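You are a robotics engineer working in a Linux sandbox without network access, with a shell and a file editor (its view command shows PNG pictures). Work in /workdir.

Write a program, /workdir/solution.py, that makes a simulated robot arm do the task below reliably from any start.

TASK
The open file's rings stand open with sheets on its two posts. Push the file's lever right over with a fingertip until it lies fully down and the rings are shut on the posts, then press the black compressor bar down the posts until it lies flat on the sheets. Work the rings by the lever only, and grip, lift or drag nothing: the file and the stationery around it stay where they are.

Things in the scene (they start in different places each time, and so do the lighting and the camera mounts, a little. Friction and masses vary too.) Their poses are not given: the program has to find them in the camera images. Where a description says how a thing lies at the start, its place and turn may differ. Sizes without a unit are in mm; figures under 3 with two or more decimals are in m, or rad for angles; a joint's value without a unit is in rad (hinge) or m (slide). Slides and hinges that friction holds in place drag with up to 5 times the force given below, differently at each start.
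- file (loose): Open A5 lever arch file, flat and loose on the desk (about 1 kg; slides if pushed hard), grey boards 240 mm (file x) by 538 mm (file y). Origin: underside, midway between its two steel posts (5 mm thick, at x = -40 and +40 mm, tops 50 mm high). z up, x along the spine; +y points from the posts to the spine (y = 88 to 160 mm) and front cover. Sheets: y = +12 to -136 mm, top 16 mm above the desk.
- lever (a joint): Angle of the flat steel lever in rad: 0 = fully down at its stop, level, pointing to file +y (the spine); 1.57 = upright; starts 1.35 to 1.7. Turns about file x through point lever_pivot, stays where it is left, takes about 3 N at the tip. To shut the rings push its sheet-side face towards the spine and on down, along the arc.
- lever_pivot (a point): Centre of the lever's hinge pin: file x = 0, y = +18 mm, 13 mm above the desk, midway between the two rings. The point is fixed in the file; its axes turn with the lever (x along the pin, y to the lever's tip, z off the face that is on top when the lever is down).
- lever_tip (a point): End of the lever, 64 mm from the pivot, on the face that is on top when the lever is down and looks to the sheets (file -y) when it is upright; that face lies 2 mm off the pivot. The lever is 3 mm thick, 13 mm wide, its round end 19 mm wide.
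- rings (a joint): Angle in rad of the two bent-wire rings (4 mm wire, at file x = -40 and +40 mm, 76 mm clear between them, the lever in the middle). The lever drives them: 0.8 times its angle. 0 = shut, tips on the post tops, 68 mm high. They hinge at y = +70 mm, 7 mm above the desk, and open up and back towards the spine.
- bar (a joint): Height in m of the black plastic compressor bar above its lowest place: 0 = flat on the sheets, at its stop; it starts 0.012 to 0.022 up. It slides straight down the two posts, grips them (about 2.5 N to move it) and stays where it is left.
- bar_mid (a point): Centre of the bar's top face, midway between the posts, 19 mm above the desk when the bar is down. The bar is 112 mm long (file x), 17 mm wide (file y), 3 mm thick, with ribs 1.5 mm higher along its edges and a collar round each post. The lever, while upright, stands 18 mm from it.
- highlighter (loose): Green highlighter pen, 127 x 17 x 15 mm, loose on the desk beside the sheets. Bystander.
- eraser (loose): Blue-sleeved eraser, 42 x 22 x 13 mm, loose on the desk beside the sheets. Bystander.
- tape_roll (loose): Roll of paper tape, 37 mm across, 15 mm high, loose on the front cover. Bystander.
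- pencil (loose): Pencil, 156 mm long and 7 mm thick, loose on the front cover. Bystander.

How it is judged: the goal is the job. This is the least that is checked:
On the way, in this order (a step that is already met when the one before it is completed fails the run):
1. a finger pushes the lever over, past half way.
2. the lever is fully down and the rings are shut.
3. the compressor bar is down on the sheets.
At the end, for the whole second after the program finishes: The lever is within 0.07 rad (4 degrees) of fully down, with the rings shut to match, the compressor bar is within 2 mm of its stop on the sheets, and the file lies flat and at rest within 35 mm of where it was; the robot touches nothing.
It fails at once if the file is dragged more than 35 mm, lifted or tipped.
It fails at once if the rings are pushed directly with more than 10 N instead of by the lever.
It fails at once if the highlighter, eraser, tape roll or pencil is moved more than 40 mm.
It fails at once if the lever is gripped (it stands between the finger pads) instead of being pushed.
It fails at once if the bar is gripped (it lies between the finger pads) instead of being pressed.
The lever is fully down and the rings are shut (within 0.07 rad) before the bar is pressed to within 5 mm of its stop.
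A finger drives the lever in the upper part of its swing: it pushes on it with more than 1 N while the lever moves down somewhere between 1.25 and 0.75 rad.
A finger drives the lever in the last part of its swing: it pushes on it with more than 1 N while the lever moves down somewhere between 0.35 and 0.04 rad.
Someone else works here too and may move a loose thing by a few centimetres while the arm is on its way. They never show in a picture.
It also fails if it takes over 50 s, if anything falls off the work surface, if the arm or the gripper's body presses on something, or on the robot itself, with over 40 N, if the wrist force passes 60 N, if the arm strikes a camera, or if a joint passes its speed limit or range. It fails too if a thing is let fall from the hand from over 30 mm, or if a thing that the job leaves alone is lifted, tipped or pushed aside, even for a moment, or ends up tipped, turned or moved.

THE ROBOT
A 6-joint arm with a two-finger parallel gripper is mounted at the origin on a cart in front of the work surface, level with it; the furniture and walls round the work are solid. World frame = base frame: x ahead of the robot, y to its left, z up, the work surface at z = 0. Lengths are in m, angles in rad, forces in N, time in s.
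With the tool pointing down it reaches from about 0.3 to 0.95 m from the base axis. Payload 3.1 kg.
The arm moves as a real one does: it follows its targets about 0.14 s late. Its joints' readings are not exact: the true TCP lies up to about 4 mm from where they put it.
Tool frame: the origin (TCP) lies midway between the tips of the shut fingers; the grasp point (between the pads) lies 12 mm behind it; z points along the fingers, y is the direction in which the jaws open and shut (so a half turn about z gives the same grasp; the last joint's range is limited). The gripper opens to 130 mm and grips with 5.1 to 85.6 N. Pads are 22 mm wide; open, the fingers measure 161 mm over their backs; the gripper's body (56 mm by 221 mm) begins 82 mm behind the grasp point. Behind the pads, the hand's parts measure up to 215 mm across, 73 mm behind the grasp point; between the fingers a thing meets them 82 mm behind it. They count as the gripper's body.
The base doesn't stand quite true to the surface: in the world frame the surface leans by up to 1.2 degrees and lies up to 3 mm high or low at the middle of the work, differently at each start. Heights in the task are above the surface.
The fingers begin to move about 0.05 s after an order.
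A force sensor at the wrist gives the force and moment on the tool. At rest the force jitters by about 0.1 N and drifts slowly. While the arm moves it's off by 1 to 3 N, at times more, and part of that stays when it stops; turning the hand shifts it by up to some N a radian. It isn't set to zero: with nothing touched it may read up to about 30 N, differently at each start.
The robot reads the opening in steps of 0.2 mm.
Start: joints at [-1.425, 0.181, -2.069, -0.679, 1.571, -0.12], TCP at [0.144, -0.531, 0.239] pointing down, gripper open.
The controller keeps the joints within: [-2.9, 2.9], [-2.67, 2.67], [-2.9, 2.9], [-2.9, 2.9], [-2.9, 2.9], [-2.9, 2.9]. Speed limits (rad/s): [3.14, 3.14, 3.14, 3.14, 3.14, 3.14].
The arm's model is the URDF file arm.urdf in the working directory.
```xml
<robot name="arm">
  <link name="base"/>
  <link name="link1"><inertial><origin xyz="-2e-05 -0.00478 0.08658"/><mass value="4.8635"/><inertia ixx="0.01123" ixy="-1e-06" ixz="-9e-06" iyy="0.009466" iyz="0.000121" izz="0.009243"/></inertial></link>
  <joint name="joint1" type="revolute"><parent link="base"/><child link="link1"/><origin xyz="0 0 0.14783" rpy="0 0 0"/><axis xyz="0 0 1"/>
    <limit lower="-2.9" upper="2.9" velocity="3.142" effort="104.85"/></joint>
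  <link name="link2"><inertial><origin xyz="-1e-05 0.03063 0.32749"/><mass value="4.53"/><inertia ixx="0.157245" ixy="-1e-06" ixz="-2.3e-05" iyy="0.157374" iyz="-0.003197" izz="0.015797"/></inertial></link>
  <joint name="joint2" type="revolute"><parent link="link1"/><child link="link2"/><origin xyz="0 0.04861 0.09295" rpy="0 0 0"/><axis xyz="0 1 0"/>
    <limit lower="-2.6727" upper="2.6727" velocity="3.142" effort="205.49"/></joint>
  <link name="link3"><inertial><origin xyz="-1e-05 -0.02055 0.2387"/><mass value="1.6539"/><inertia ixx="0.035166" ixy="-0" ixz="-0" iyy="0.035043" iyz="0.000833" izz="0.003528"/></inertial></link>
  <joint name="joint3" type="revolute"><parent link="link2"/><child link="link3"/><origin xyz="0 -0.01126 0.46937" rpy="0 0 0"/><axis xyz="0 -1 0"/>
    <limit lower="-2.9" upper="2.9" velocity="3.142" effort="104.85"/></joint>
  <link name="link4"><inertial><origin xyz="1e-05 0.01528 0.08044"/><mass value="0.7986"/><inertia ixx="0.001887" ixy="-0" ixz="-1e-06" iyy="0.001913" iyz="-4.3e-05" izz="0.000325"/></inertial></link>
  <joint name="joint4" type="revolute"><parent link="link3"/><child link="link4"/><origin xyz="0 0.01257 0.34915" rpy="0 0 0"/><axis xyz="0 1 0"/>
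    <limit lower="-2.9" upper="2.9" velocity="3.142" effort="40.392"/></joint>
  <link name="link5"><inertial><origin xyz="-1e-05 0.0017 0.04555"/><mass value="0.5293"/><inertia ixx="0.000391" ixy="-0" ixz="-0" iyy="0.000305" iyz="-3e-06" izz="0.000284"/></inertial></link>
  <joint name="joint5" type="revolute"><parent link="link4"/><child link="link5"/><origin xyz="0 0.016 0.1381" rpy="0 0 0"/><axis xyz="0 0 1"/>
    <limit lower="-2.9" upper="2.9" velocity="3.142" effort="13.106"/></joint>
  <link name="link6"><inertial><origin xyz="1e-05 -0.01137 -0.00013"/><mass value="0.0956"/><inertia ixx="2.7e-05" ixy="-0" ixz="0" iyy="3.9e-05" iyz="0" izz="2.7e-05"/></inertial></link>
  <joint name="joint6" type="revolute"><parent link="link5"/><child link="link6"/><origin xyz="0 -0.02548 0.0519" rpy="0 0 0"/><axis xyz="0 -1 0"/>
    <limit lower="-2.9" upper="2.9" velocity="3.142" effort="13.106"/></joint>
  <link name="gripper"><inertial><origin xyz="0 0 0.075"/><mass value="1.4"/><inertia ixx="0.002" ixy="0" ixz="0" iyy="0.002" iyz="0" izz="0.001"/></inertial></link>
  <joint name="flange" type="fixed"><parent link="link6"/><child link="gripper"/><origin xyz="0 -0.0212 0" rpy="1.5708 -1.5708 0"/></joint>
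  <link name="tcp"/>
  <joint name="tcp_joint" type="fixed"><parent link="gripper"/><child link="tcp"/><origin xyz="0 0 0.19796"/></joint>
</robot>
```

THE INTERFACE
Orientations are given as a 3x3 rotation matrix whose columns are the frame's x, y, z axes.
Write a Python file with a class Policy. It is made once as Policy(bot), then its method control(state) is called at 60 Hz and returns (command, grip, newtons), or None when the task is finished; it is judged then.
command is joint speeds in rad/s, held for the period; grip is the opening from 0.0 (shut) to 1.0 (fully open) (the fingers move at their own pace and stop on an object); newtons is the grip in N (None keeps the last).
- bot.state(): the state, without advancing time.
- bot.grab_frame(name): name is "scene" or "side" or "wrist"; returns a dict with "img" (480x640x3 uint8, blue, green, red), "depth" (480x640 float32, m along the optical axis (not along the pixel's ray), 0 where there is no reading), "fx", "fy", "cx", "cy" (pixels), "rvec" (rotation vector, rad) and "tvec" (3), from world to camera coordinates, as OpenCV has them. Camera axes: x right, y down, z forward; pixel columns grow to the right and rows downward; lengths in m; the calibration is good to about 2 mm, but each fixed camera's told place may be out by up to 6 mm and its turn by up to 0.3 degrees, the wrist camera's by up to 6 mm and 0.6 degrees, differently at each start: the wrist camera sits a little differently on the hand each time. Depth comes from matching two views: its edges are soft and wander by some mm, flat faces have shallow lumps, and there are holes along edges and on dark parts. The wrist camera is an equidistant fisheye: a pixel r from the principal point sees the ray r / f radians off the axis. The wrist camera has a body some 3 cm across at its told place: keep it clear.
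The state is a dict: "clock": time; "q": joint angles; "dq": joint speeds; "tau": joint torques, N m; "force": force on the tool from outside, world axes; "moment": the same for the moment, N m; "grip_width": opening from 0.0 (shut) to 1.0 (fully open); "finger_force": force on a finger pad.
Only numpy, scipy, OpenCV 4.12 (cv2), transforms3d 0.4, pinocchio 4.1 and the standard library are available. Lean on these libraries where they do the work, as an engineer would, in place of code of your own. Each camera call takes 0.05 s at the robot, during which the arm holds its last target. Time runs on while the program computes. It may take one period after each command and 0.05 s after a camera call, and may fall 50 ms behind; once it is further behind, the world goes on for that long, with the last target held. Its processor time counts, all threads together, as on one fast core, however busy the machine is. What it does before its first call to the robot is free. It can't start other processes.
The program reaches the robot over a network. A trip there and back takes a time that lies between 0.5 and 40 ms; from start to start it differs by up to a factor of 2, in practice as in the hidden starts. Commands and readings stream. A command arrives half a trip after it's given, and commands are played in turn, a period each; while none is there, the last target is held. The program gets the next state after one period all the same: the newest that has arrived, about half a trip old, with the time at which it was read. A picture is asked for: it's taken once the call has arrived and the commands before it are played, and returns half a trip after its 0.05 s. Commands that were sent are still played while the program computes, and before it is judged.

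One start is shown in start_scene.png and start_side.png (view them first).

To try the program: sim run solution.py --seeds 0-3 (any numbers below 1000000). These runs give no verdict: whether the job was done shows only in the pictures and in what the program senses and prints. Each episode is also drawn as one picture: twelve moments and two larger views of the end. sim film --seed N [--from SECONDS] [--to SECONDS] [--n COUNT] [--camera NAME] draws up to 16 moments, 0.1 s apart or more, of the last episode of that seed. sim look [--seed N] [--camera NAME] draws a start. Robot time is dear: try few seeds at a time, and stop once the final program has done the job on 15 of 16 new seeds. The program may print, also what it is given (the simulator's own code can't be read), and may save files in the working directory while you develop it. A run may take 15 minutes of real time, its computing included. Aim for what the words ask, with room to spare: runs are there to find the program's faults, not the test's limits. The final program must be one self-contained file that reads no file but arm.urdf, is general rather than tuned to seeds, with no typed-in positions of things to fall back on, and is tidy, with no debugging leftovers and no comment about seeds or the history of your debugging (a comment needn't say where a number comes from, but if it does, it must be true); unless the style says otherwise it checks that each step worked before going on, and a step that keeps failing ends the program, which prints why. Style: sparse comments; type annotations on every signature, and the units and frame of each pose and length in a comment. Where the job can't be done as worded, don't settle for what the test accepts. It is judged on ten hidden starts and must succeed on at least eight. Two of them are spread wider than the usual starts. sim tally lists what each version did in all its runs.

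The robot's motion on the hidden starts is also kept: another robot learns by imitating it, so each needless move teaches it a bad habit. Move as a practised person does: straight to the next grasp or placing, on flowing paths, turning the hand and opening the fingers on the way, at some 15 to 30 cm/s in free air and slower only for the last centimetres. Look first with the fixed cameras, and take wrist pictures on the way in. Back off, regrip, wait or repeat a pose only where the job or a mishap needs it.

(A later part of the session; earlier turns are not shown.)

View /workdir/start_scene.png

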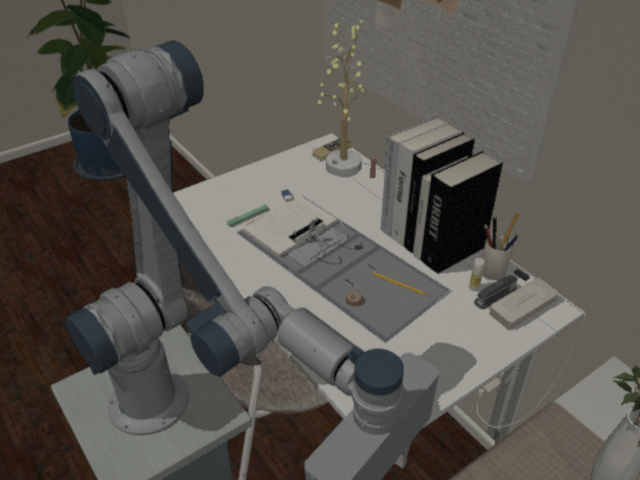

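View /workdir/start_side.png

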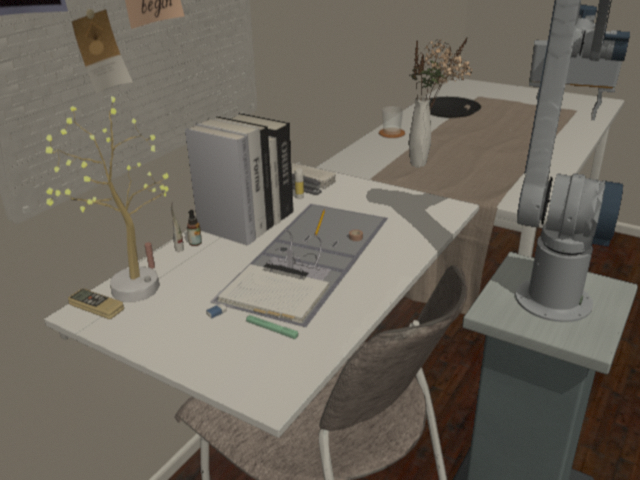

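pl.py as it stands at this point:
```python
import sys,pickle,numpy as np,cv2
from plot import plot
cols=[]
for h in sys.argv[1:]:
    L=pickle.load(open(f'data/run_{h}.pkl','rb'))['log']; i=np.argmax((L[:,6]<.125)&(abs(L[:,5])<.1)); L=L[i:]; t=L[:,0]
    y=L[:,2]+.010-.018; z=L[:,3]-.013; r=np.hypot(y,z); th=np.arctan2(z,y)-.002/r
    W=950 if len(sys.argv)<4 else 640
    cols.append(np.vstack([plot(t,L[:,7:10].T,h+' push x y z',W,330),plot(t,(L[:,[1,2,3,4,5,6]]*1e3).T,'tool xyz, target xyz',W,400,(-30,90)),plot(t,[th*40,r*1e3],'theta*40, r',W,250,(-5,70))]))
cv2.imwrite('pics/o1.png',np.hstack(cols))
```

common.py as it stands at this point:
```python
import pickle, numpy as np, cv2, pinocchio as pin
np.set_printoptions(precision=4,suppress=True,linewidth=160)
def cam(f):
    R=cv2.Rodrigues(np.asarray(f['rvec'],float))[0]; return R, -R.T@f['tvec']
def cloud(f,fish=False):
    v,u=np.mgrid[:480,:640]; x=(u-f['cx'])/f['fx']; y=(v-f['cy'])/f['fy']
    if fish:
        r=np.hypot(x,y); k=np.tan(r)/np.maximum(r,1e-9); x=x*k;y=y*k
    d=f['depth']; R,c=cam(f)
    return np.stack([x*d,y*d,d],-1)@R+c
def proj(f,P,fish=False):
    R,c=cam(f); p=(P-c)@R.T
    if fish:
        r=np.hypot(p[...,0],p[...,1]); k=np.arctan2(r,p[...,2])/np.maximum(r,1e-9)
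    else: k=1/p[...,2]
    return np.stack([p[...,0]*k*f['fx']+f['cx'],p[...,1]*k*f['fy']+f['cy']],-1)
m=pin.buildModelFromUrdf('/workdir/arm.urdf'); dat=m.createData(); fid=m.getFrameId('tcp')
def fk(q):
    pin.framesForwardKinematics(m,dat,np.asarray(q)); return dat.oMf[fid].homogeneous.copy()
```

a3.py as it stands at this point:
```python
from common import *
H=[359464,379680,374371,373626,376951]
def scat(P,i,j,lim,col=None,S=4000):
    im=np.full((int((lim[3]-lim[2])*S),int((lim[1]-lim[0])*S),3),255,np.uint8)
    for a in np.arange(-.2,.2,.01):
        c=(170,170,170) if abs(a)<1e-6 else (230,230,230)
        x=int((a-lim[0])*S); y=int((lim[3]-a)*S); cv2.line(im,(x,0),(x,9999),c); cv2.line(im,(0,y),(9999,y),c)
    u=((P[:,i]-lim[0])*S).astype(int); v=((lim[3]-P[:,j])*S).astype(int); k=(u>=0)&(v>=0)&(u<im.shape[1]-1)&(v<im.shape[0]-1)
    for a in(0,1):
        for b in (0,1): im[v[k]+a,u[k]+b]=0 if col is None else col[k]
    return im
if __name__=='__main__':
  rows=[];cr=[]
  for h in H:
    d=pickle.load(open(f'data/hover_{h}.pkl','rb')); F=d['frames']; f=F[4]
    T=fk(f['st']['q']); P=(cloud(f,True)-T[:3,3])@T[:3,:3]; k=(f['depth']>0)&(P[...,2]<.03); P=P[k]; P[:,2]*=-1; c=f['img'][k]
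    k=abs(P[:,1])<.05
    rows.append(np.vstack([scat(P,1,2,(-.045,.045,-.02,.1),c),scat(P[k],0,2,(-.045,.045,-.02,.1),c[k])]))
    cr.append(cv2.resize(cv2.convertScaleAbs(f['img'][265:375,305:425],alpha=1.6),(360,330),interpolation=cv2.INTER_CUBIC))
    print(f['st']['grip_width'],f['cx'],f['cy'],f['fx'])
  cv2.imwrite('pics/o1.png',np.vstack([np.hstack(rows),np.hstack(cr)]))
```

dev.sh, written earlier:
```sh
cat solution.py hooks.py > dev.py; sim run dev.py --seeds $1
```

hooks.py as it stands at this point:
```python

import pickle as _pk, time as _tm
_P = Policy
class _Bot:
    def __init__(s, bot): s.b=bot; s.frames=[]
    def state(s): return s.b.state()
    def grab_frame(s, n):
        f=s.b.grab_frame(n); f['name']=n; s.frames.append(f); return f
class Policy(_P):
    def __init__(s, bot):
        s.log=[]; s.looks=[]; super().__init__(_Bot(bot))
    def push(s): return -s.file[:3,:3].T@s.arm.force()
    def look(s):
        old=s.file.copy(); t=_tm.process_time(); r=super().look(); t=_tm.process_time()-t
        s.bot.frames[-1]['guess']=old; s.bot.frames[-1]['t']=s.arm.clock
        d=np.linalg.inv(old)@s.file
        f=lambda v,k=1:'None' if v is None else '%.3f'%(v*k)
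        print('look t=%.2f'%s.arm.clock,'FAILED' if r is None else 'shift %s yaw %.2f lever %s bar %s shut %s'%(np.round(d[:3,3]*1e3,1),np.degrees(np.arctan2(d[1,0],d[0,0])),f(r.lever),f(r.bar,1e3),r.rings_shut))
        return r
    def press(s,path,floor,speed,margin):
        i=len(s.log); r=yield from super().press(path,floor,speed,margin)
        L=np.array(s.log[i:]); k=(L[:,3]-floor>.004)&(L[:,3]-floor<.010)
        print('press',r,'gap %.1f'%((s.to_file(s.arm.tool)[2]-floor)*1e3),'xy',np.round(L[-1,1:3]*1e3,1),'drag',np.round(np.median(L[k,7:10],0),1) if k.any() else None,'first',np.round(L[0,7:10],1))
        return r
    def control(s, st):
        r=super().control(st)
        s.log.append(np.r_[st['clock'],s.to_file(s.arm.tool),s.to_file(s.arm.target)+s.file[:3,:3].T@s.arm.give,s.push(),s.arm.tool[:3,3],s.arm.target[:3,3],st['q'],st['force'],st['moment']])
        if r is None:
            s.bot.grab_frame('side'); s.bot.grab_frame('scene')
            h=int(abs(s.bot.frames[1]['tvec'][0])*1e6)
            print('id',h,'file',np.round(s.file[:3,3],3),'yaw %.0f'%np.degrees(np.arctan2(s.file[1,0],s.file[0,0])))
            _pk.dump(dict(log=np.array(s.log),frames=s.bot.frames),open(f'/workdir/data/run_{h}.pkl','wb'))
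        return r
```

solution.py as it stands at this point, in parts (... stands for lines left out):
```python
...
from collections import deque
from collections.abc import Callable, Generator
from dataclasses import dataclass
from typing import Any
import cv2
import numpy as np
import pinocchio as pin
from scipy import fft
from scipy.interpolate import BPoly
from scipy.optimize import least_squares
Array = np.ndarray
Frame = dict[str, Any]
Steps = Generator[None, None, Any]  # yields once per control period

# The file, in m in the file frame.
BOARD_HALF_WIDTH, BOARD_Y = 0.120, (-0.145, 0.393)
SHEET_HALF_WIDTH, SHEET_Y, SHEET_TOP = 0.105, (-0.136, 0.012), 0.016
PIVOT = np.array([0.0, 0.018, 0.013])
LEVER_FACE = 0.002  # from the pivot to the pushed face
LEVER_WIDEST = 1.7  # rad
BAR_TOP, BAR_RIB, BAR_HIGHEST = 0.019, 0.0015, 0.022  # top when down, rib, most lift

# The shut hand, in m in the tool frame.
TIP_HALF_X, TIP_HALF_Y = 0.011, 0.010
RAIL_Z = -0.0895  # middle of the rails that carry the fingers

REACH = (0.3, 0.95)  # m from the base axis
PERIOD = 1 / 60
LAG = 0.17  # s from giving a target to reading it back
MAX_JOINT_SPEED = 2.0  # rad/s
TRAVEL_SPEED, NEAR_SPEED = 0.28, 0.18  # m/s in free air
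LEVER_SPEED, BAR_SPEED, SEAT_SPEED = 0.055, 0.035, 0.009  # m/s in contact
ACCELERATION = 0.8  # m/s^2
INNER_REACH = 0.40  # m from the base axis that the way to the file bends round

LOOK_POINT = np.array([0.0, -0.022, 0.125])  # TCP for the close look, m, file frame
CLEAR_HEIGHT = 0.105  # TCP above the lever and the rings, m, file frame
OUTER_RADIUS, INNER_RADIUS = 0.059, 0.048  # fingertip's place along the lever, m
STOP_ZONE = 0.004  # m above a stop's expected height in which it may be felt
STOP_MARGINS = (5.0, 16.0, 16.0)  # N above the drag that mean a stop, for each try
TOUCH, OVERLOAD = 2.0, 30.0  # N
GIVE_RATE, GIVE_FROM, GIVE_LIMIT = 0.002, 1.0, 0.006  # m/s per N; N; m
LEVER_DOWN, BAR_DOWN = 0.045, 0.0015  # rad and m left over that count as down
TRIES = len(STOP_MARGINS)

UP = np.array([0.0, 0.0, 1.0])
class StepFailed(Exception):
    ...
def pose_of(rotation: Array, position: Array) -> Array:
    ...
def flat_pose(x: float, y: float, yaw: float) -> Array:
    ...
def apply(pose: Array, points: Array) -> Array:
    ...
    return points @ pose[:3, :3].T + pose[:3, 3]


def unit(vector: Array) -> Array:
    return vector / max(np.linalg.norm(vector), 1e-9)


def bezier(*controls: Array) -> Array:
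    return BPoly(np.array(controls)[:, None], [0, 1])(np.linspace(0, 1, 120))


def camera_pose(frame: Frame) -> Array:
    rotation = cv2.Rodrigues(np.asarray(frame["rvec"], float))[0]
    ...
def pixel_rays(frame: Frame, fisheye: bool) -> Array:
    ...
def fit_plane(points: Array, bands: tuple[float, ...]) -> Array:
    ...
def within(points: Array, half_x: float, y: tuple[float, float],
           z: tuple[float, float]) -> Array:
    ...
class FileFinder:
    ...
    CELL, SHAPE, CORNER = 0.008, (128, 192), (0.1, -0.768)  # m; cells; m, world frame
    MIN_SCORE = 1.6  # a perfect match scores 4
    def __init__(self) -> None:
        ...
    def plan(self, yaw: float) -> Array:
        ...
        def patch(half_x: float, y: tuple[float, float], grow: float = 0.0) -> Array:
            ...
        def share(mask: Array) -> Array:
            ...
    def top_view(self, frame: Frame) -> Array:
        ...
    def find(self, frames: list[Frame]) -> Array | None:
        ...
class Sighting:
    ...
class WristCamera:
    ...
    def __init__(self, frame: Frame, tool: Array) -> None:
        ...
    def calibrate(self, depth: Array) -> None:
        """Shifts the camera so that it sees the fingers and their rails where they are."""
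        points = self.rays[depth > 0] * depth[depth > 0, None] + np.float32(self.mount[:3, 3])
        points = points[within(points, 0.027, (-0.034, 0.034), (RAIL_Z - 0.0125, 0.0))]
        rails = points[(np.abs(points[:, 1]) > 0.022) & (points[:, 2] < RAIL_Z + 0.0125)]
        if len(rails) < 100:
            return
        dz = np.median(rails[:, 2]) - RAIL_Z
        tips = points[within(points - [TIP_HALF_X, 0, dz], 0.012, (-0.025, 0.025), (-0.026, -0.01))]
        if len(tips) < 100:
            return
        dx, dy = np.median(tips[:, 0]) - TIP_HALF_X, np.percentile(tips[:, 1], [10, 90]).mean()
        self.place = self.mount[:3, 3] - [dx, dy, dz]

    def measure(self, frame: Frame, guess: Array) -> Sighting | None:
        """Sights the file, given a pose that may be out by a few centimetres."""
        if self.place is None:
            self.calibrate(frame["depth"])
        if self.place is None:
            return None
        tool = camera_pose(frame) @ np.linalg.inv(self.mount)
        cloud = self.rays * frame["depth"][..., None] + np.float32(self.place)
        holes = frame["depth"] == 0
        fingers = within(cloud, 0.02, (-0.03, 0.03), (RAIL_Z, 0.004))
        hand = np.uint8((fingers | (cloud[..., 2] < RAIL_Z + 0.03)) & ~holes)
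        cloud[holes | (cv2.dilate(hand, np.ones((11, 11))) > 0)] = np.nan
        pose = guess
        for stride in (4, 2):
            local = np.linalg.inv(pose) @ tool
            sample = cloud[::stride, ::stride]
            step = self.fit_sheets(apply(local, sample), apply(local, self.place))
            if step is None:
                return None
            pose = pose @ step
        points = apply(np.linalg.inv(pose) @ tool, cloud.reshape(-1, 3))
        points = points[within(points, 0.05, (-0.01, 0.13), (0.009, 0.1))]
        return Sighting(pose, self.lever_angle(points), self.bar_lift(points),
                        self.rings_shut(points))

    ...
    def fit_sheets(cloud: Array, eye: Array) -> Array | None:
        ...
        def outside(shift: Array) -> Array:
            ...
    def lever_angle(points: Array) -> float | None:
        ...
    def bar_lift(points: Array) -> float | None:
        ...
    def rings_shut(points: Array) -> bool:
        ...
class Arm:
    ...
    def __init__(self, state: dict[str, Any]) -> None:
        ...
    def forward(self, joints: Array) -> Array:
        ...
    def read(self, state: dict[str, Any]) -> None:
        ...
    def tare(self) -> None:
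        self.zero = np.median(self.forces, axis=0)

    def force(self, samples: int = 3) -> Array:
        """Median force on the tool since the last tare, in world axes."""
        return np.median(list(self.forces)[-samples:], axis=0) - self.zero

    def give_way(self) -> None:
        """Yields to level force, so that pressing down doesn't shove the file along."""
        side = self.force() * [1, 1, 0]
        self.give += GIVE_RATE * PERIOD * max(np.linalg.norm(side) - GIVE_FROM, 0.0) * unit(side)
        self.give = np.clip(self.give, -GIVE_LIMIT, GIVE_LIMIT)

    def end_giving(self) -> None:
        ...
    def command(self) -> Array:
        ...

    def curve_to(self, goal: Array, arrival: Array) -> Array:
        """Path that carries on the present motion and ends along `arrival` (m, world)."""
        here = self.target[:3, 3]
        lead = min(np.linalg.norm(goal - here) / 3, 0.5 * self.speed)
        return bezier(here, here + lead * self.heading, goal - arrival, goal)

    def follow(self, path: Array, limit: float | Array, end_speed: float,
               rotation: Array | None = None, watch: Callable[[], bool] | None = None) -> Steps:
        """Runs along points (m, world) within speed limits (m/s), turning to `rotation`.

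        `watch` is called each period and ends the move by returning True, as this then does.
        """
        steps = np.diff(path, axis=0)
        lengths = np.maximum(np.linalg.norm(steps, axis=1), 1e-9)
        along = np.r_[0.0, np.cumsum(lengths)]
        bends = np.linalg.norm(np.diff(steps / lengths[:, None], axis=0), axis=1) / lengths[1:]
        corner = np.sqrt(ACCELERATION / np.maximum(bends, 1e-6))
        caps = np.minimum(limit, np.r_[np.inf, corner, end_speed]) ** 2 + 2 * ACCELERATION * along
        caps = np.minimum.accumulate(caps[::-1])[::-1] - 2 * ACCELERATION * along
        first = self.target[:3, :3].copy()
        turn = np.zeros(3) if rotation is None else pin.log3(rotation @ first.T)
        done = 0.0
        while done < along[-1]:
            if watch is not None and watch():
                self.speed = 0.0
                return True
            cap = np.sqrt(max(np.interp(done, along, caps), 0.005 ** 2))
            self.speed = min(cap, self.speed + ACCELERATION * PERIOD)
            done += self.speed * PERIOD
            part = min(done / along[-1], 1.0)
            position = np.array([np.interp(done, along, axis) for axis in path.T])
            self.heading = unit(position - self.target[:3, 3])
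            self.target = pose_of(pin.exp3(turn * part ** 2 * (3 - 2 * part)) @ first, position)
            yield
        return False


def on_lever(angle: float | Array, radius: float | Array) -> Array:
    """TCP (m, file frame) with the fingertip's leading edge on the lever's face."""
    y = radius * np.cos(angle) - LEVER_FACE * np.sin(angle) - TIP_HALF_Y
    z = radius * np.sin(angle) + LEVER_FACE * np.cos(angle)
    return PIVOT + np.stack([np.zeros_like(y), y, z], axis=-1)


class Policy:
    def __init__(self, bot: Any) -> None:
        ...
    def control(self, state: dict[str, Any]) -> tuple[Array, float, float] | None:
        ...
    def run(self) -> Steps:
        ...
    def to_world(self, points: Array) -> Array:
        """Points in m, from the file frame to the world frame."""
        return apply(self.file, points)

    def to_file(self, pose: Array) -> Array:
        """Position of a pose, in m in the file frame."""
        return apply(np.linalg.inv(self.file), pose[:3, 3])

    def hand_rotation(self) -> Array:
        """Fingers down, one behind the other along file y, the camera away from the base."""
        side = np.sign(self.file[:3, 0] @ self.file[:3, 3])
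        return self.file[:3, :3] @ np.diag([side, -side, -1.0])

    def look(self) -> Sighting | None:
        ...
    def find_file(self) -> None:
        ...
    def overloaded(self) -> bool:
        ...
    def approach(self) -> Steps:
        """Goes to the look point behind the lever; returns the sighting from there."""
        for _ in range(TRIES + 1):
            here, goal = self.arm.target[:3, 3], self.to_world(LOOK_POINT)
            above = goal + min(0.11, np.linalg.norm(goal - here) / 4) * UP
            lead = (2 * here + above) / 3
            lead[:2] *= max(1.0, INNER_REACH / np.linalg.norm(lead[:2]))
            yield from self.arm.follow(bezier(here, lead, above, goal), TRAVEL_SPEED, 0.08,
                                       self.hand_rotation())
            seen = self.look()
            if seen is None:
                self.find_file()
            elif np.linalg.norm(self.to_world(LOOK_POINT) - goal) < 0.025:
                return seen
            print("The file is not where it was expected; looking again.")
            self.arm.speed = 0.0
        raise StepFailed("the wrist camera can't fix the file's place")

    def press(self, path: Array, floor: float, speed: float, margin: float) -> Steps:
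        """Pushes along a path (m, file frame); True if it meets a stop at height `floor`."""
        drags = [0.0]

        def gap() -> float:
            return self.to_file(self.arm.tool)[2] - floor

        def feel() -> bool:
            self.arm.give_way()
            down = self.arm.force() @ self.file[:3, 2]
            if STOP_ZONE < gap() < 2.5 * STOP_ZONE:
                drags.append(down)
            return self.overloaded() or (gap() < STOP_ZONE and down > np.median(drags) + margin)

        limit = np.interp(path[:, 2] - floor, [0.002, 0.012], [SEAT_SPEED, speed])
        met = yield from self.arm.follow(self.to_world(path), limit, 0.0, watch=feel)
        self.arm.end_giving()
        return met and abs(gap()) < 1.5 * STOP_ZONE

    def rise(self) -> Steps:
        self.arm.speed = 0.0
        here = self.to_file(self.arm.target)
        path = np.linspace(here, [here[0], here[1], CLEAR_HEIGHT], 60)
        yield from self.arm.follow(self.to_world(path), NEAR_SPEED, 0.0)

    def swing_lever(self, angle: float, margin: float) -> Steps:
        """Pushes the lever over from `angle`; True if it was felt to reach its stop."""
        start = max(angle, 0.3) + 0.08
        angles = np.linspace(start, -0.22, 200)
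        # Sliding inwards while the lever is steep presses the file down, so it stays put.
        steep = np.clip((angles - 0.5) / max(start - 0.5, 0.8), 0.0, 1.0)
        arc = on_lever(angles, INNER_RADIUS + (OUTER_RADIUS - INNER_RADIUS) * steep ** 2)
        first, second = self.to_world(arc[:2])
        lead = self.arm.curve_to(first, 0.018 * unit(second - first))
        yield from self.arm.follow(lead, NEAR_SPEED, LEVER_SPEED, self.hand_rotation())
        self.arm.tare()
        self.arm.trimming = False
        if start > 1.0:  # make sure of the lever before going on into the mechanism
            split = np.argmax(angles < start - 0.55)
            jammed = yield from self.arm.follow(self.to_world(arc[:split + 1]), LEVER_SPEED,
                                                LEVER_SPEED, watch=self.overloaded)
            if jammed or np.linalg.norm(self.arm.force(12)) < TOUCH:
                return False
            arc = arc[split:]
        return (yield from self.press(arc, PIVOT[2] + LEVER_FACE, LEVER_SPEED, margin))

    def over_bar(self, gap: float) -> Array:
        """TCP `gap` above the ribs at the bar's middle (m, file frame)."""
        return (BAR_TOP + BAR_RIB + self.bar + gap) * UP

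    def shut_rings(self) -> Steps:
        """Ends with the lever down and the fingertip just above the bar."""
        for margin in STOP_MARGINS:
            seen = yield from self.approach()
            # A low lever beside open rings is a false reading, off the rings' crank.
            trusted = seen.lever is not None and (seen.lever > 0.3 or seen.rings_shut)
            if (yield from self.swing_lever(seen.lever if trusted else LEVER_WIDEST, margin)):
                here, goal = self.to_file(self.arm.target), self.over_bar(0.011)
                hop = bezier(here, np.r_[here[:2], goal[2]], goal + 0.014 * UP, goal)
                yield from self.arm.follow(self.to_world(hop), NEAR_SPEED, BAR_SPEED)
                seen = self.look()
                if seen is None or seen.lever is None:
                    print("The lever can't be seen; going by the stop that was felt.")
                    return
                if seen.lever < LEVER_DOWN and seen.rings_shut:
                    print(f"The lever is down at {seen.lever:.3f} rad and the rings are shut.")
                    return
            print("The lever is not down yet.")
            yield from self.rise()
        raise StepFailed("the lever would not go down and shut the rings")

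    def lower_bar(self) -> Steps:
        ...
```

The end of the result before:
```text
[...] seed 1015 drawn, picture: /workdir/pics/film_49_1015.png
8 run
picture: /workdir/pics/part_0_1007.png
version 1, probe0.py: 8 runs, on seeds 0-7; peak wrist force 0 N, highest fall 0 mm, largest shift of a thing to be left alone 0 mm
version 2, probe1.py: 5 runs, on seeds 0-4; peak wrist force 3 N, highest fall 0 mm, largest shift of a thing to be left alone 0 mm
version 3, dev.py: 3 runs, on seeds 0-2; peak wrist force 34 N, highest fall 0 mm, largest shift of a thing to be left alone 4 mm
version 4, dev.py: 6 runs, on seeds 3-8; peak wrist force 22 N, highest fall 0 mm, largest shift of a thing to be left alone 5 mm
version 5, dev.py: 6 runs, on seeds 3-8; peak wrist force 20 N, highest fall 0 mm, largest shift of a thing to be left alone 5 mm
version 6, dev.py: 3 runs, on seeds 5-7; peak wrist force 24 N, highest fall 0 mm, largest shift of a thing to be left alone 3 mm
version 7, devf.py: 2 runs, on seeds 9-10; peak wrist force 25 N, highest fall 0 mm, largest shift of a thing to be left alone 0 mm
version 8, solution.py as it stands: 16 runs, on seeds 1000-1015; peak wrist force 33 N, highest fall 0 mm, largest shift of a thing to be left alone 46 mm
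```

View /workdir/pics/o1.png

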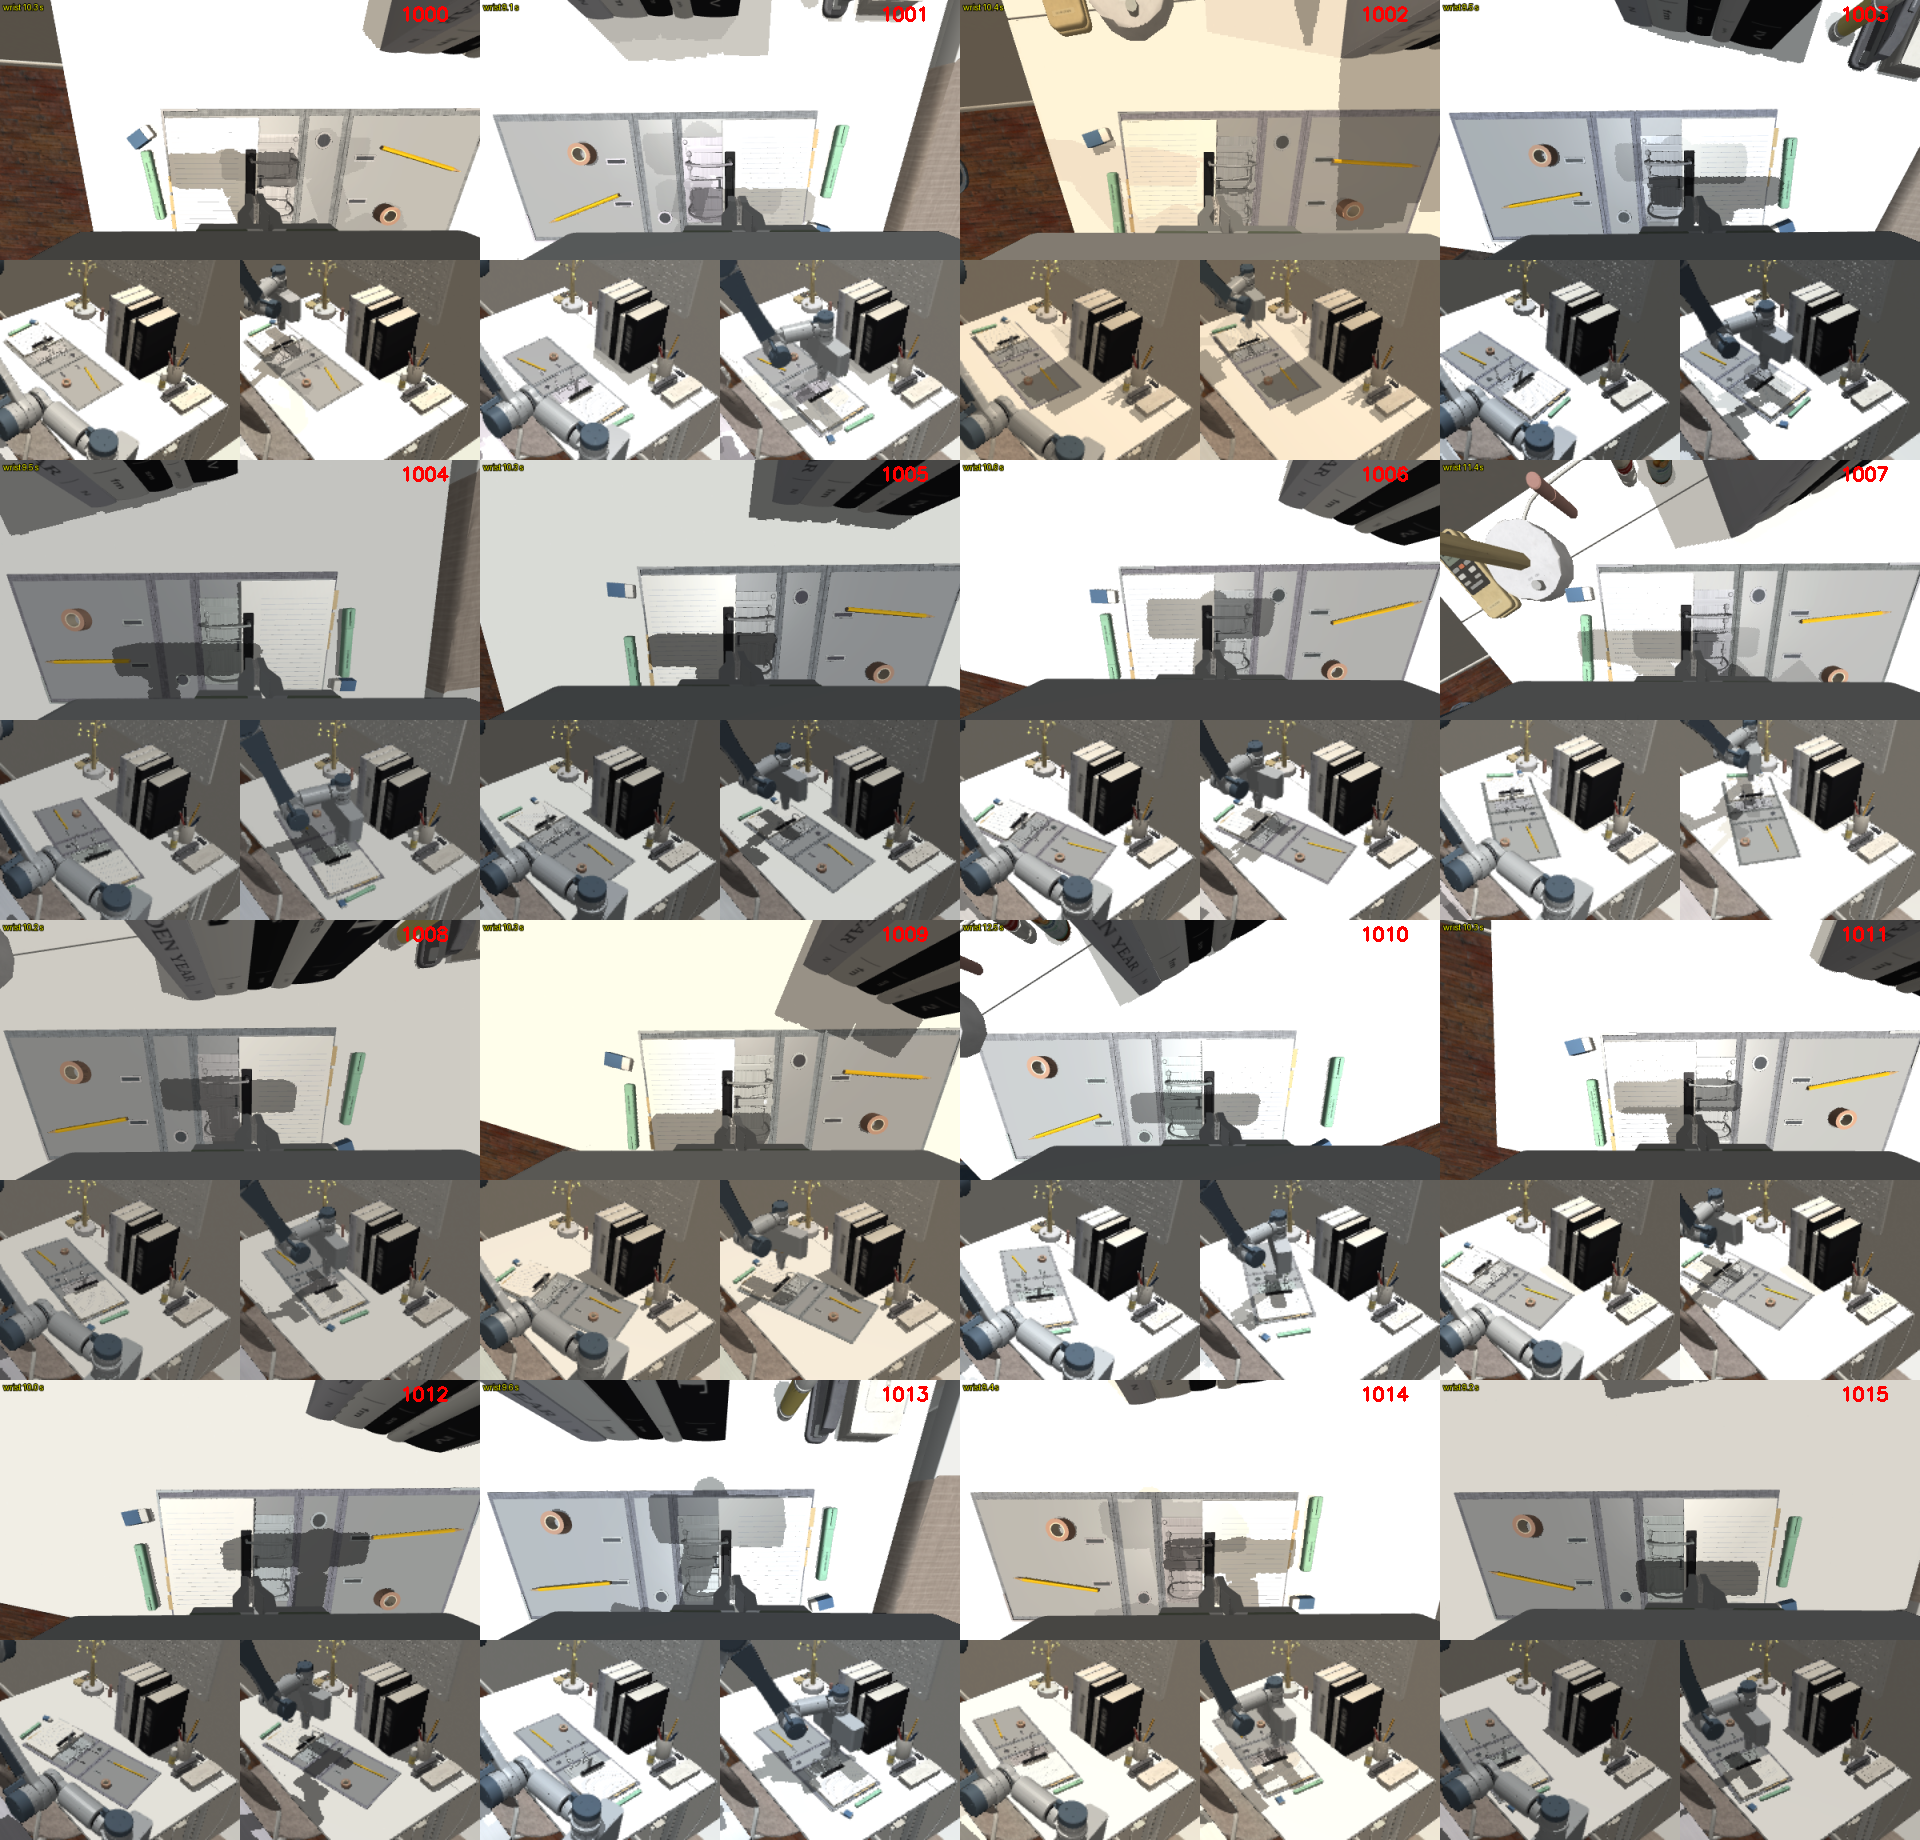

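```bash
cd /workdir; rm data/run_*; sh dev.sh 1010; h=$(ls data | grep run_ | sed 's/run_//;s/.pkl//'); python3 pl.py $h; sim film --seed 1010 --from 3 --to 5.3 --n 16 --camera wrist
```

View /workdir/pics/o1.png

```text
seed 1010: ran (12.67 s)
  peaks (forces smoothed over 0.04 s; joint_speed as a share of its limit): {'wrist_N': 32.99, 'joint_speed': 0.22}
  printed:
    look t=3.07 shift [-1.2 -3.5 -4.3] yaw -2.07 lever 1.614 bar 19.873 shut False
    press False gap 7.8 xy [ 4.2 51.3] drag [  5.7   6.2 -19.6] first [ 0.5  3.6 -2.2]
    The lever is not down yet.
    look t=6.69 shift [ 1.6 42.7 -0. ] yaw 0.21 lever 1.410 bar 0.322 shut False
    The file is not where it was expected; looking again.
    look t=7.21 shift [ 0.5 -0.1  0.2] yaw -0.13 lever 1.391 bar 0.393 shut False
    press True gap 3.3 xy [ 3.2 56. ] drag [-2.7 -2.3 -3. ] first [-0.1  1.4 -4.4]
    look t=9.97 shift [1.4 2.7 0.5] yaw 0.25 lever -0.006 bar 0.359 shut True
    The lever is down at -0.006 rad and the rings are shut.
    press True gap 3.3 xy [ 1.3 -2. ] drag [-0.3 -1.1  0.6] first [-0.6 -0.9  0.1]
    look t=11.15 shift [ 0.9  0.3 -0.3] yaw 0.02 lever -0.006 bar 0.430 shut True
    The bar is down, 0.4 mm from its stop.
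    Done.
    id 359368 file [ 0.538  0.124 -0.004] yaw -26
seed 1010 drawn, picture: /workdir/pics/film_50_1010.png
1 run
picture: /workdir/pics/part_1_1010.png
```

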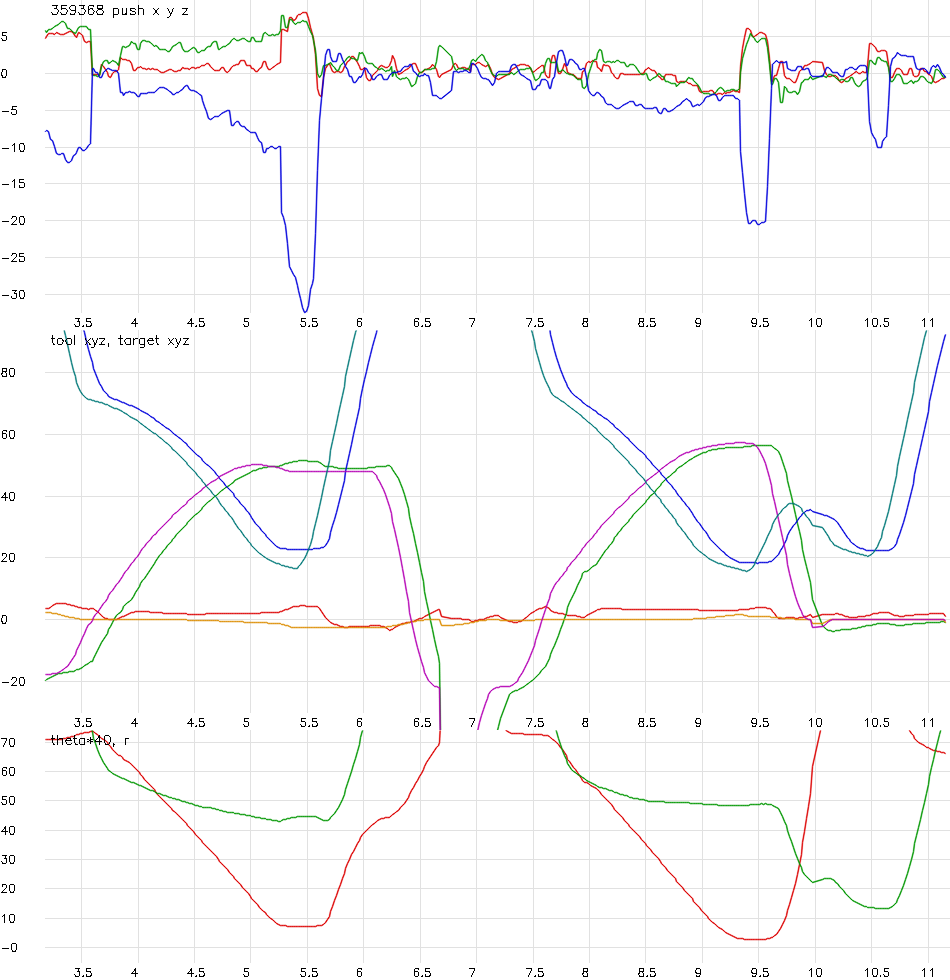

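```bash
cd /workdir; mkdir -p keep; cp data/run_359368.pkl keep/; cat > a8.py <<'E'
import pickle,numpy as np,cv2
from solution import *
from common import fk
from a3 import scat
np.set_printoptions(precision=1,suppress=True)
sets=[]
D=pickle.load(open('keep/run_359368.pkl','rb')); sets.append((D['frames'][0],D['log'][0,16:22],[f for f in D['frames'] if 'guess' in f]))
for h in [359464,379680,374371,373626,376951]:
    d=pickle.load(open(f'data/hover_{h}.pkl','rb'))['frames']; sets.append((d[2],d[2]['st']['q'],d[4:7]))
cols=[]
for f0,q,fs in sets:
    for f in fs:
        c=WristCamera(f0,fk(q)); c.calibrate(f['depth']); print((c.place-c.mount[:3,3])*1e3,end=' ')
    print()
    f=fs[0]; P=(c.rays*f['depth'][...,None]+c.place)[f['depth']>0]; P=P[P[:,2]<.02]; P[:,2]*=-1
    k=(abs(P[:,1])>.022)&(abs(P[:,1])<.034)|(abs(P[:,1])<.02)&(P[:,2]<.075)
    cols.append(np.vstack([scat(P,1,2,(-.04,.04,-.01,.115)),scat(P[k],0,2,(-.03,.05,-.01,.115))]))
cv2.imwrite('pics/o1.png',np.hstack(cols))
E
python3 a8.py
```

View /workdir/pics/o1.png

```text
[-0.2 -1.7 -0.7] [-0.3 -1.5 -0.5] [-0.3 -1.7 -0.6] [-0.4 -2.  -1.3] [-0.2 -1.9 -0.4] 
[ 2.3 -1.6  3.2] [ 2.  -1.7  3.2] [ 2.2 -1.7  3. ] 
[1.6 3.7 1.9] [1.6 3.6 1.8] [1.5 3.3 1.9] 
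[ 4.  -1.8  0.4] [ 4.1 -1.4  0.3] [ 4.1 -1.4  0.4] 
[-0.9 -0.6  3.2] [-1.  -0.6  3.1] [-0.9 -0.7  3.1] 
[-2.3 -0.6 -4.4] [-2.2 -0.6 -4.5] [-2.  -1.  -4.5]
```

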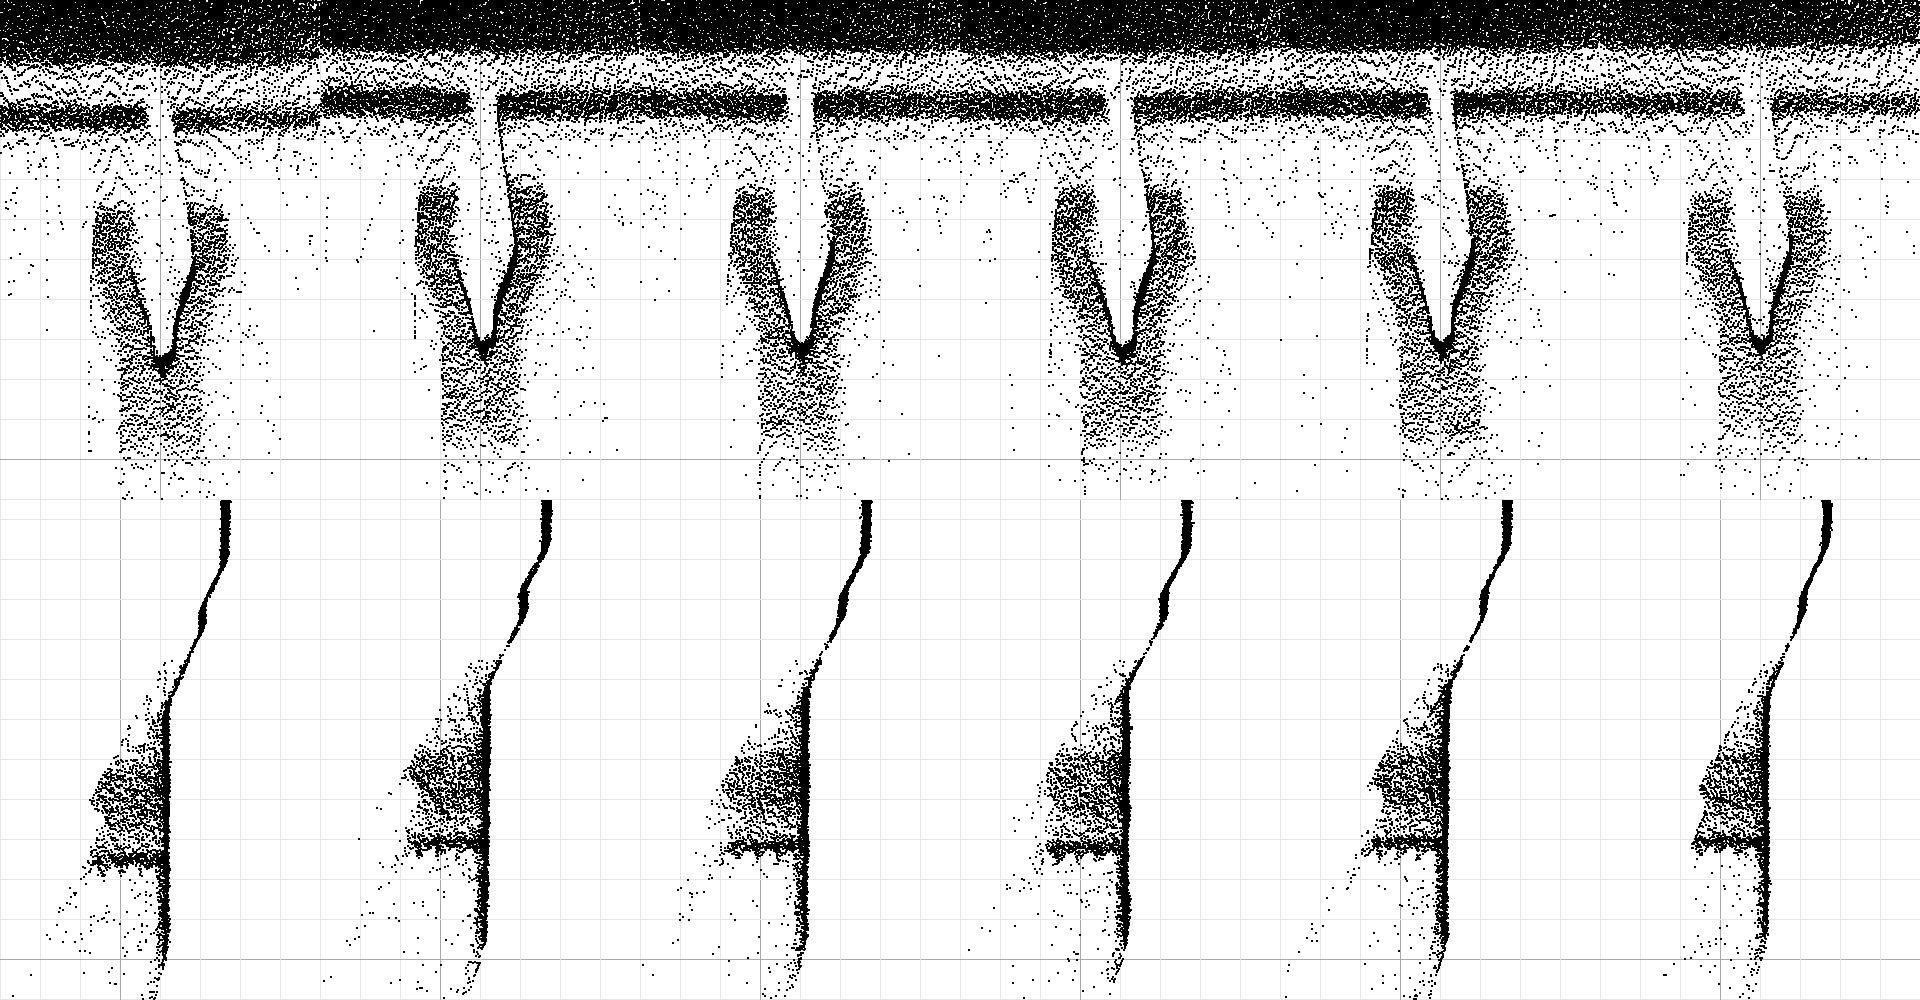

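```bash
cd /workdir; cp solution.py keep/v8.py; python3 - <<'E'
s=open('solution.py').read()
def rep(a,b):
    global s
    assert s.count(a)==1,a
    s=s.replace(a,b)
def between(a,b,new):
    global s
    i=s.index(a); j=s.index(b,i); s=s[:i]+new+s[j:]
rep("RAIL_Z = -0.0895  # middle of the rails that carry the fingers","RAIL_X, RAIL_Z = 0.0205, -0.0895  # middle of the side of the rails that carry the fingers")
between("        points = points[within(points, 0.027,","    def measure(",'''        tips = points[within(points - [TIP_HALF_X, 0, 0], 0.012, (-0.025, 0.025), (-0.026, -0.01))]
        if len(tips) < 100:
            return
        dx, dy = np.median(tips[:, 0]) - TIP_HALF_X, np.percentile(tips[:, 1], [10, 90]).mean()
        points = points - [RAIL_X + dx, dy, RAIL_Z]
        rails = points[within(points, 0.0025, (-0.035, 0.035), (-0.015, 0.015))]
        if len(rails) >= 100:
            self.place = self.mount[:3, 3] - [dx, dy, np.median(rails[:, 2])]

''')
rep("LEVER_FACE = 0.002  # from the pivot to the pushed face","LEVER_LENGTH, LEVER_FACE = 0.064, 0.002  # from the pivot to the tip and to the pushed face")
rep("OUTER_RADIUS, INNER_RADIUS = 0.059, 0.048  # fingertip's place along the lever, m\n","""FIRST_LEAN, LAST_LEAN = np.radians([35, 12])  # of the hand over the lever, towards the spine
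FIRST_OVERLAP, LAST_OVERLAP = 0.006, 0.019  # m that the finger reaches past the lever's tip
""")
rep("MAX_JOINT_SPEED = 2.0  # rad/s","MAX_JOINT_SPEED, MAX_TURN_SPEED = 2.0, 1.0  # rad/s, of a joint and of the hand")
rep('''def bezier(''','''def ease(part: float | Array) -> Array:
    part = np.clip(part, 0.0, 1.0)
    return part ** 2 * (3 - 2 * part)


def bezier(''')
between("    def follow(","        done = 0.0",'''    def follow(self, path: Array, limit: float | Array, end_speed: float,
               rotation: Array | None = None, turned: Array | None = None,
               watch: Callable[[], bool] | None = None) -> Steps:
        """Runs along points (m, world) within speed limits (m/s), turning to `rotation`.

        `turned` is the share of the turn made at each point. `watch` is called each
        period and ends the move by returning True, as this then does.
        """
        steps = np.diff(path, axis=0)
        lengths = np.maximum(np.linalg.norm(steps, axis=1), 1e-9)
        along = np.r_[0.0, np.cumsum(lengths)]
        first = self.target[:3, :3].copy()
        turn = np.zeros(3) if rotation is None else pin.log3(rotation @ first.T)
        turned = ease(along / along[-1]) if turned is None else turned
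        bends = np.linalg.norm(np.diff(steps / lengths[:, None], axis=0), axis=1) / lengths[1:]
        twists = np.linalg.norm(turn) * np.diff(turned)[1:] / lengths[1:]
        inner = np.minimum(np.sqrt(ACCELERATION / np.maximum(bends, 1e-6)),
                           MAX_TURN_SPEED / np.maximum(twists, 1e-6))
        caps = np.minimum(limit, np.r_[np.inf, inner, end_speed]) ** 2 + 2 * ACCELERATION * along
        caps = np.minimum.accumulate(caps[::-1])[::-1] - 2 * ACCELERATION * along
''')
rep("            part = min(done / along[-1], 1.0)\n","")
rep("pin.exp3(turn * part ** 2 * (3 - 2 * part)) @ first","pin.exp3(turn * np.interp(done, along, turned)) @ first")
between("    def give_way(","        self.give +=",'''    def give_way(self, axes: Array) -> None:
        """Yields to force along the columns of `axes`, so as not to shove the file along."""
        side = axes @ (self.force() @ axes)
''')
between("def on_lever(","class Policy",'''def lever_stroke(angles: Array) -> tuple[Array, Array]:
    """TCP (m, file frame) and the hand's lean (rad) that put the lever at falling `angles`.

    A level push on the steep lever would slide the file. So the finger leans over the
    lever's tip and slips down past it, and both its slope and its friction pin the file.
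    """
    def ray(angle: Array) -> Array:
        return np.stack([np.zeros_like(angle), np.cos(angle), np.sin(angle)], axis=-1)

    leans = LAST_LEAN + (FIRST_LEAN - LAST_LEAN) * ease((angles - 0.15) / 1.1)
    steep = np.clip((angles - 0.4) / max(angles[0] - 0.4, 0.9), 0.0, 1.0)
    overlaps = LAST_OVERLAP + (FIRST_OVERLAP - LAST_OVERLAP) * steep ** 3
    tips = PIVOT + LEVER_LENGTH * ray(angles) + LEVER_FACE * ray(angles + np.pi / 2)
    edges = tips - overlaps[:, None] * ray(np.minimum(angles, np.pi / 2 - leans))
    return edges - TIP_HALF_Y * ray(-leans), leans


''')
between("    def hand_rotation(","    def look(",'''    def hand_rotation(self, lean: float) -> Array:
        """Fingers in line along file y, camera away from the base, leaning (rad) to the spine."""
        side = np.sign(self.file[:3, 0] @ self.file[:3, 3])
        return self.file[:3, :3] @ pin.rpy.rotate("x", -lean) @ np.diag([side, -side, -1.0])

''')
rep('''                                       self.hand_rotation())
            seen''','''                                       self.hand_rotation(FIRST_LEAN))
            seen''')
rep('''    def press(self, path: Array, floor: float, speed: float, margin: float) -> Steps:
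''','''    def press(self, path: Array, floor: float, speed: float, margin: float,
              rotation: Array | None = None, turned: Array | None = None) -> Steps:
''')
rep("            self.arm.give_way()\n","            self.arm.give_way(self.file[:3, :2])\n")
rep("limit, 0.0, watch=feel)","limit, 0.0, rotation, turned, feel)")
between("    def swing_lever(","    def over_bar(",'''    def swing_lever(self, angle: float, margin: float) -> Steps:
        """Pushes the lever over from `angle`; True if it was felt to reach its stop."""
        def jammed() -> bool:
            self.arm.give_way(self.file[:3, :1])
            return self.overloaded()

        def turning(leans: Array) -> tuple[Array, Array]:
            return self.hand_rotation(leans[-1]), (leans[0] - leans) / max(np.ptp(leans), 1e-9)

        angles = np.linspace(max(angle, 0.3) + 0.1, -0.25, 200)
        path, leans = lever_stroke(angles)
        first, second = self.to_world(path[:2])
        lead = self.arm.curve_to(first, 0.018 * unit(second - first))
        yield from self.arm.follow(lead, NEAR_SPEED, LEVER_SPEED, self.hand_rotation(leans[0]))
        self.arm.tare()
        self.arm.trimming = False
        if angles[0] > 1.0:  # make sure of the lever before going on into the mechanism
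            split = np.argmax(angles < angles[0] - 0.55)
            blocked = yield from self.arm.follow(self.to_world(path[:split + 1]), LEVER_SPEED,
                                                 LEVER_SPEED, *turning(leans[:split + 1]), jammed)
            if blocked or np.linalg.norm(self.arm.force(12)) < TOUCH:
                self.arm.end_giving()
                return False
            path, leans = path[split:], leans[split:]
        floor = PIVOT[2] + LEVER_FACE + TIP_HALF_Y * np.sin(LAST_LEAN)
        return (yield from self.press(path, floor, LEVER_SPEED, margin, *turning(leans)))

''')
rep('''                yield from self.arm.follow(self.to_world(hop), NEAR_SPEED, BAR_SPEED)
''','''                yield from self.arm.follow(self.to_world(hop), NEAR_SPEED, BAR_SPEED,
                                           self.hand_rotation(0.0))
''')
open('solution.py','w').write(s)
h=open('hooks.py').read()
h=h.replace("def press(s,path,floor,speed,margin):","def press(s,path,floor,*a):").replace("super().press(path,floor,speed,margin)","super().press(path,floor,*a)")
open('hooks.py','w').write(h)
E
sed -i 's/^    f=fs\[0\].*/    continue/;/^cv2.imwrite/d' a8.py; python3 a8.py
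python3 - <<'E'
from solution import *
np.set_printoptions(precision=1,suppress=True)
for a0 in (1.8,1.45):
    a=np.linspace(a0,-.25,200); p,l=lever_stroke(a); d=np.diff(p,axis=0)
    print(np.c_[a[:-1]*10,p[:-1,1:]*1e3,np.degrees(l[:-1]),np.degrees(np.arctan2(d[:,2],d[:,1]))][::14])
E
```

```text
[-0.1 -1.8 -4.2] [-0.2 -1.4 -4.1] [-0.2 -1.7 -4.1] [-0.4 -2.1 -4.1] [-0.1 -1.8 -4.2] 
[ 2.3 -1.7  2.9] [ 2.1 -1.7  3. ] [ 2.2 -1.8  2.8] 
[1.6 3.8 1.5] [1.6 3.6 1.4] [1.5 3.3 1.5] 
[ 4.  -1.7 -0.2] [ 4.1 -1.4 -0.2] [ 4.  -1.4 -0.1] 
[-0.8 -0.8  2.9] [-0.9 -0.7  2.9] [-0.9 -0.8  2.8] 
[-2.  -0.6 -4.7] [-1.8 -0.4 -4.8] [-1.6 -0.6 -4.9] 
[[  18.   -10.1   75.7   35.    -8. ]
 [  16.6   -3.1   74.5   35.   -12.3]
 [  15.1    4.4   72.5   35.   -16.9]
 [  13.7   12.3   69.8   35.   -21.7]
 [  12.2   20.4   66.2   35.   -27.6]
 [  10.8   28.5   61.3   33.5  -35. ]
 [   9.3   34.9   56.    30.4  -44.7]
 [   7.9   39.5   51.    26.3  -51.3]
 [   6.5   43.5   45.5   21.8  -57.4]
 [   5.    47.    39.4   17.6  -63.3]
 [   3.6   49.8   33.1   14.2  -69.6]
 [   2.1   51.8   26.6   12.2  -76.1]
 [   0.7   53.    20.2   12.   -83.8]
 [  -0.7   53.2   13.7   12.   -92. ]
 [  -2.2   52.6    7.3   12.  -100.3]]
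[[  14.5   12.1   77.6   35.   -40.3]
 [  13.3   17.4   73.2   35.   -39. ]
 [  12.1   23.    68.7   34.9  -39.7]
 [  10.9   29.    63.5   33.7  -42.1]
 [   9.7   34.4   58.2   31.3  -50. ]
 [   8.5   38.    53.7   28.1  -53. ]
 [   7.3   41.3   49.    24.5  -56.2]
 [   6.1   44.4   44.1   20.8  -59.7]
 [   4.9   47.2   39.    17.3  -63.9]
 [   3.7   49.5   33.8   14.5  -68.9]
 [   2.5   51.3   28.4   12.6  -74.2]
 [   1.3   52.5   23.1   12.   -80. ]
 [   0.1   53.2   17.7   12.   -86.9]
 [  -1.    53.2   12.4   12.   -93.7]
 [  -2.2   52.5    7.    12.  -100.6]]
```

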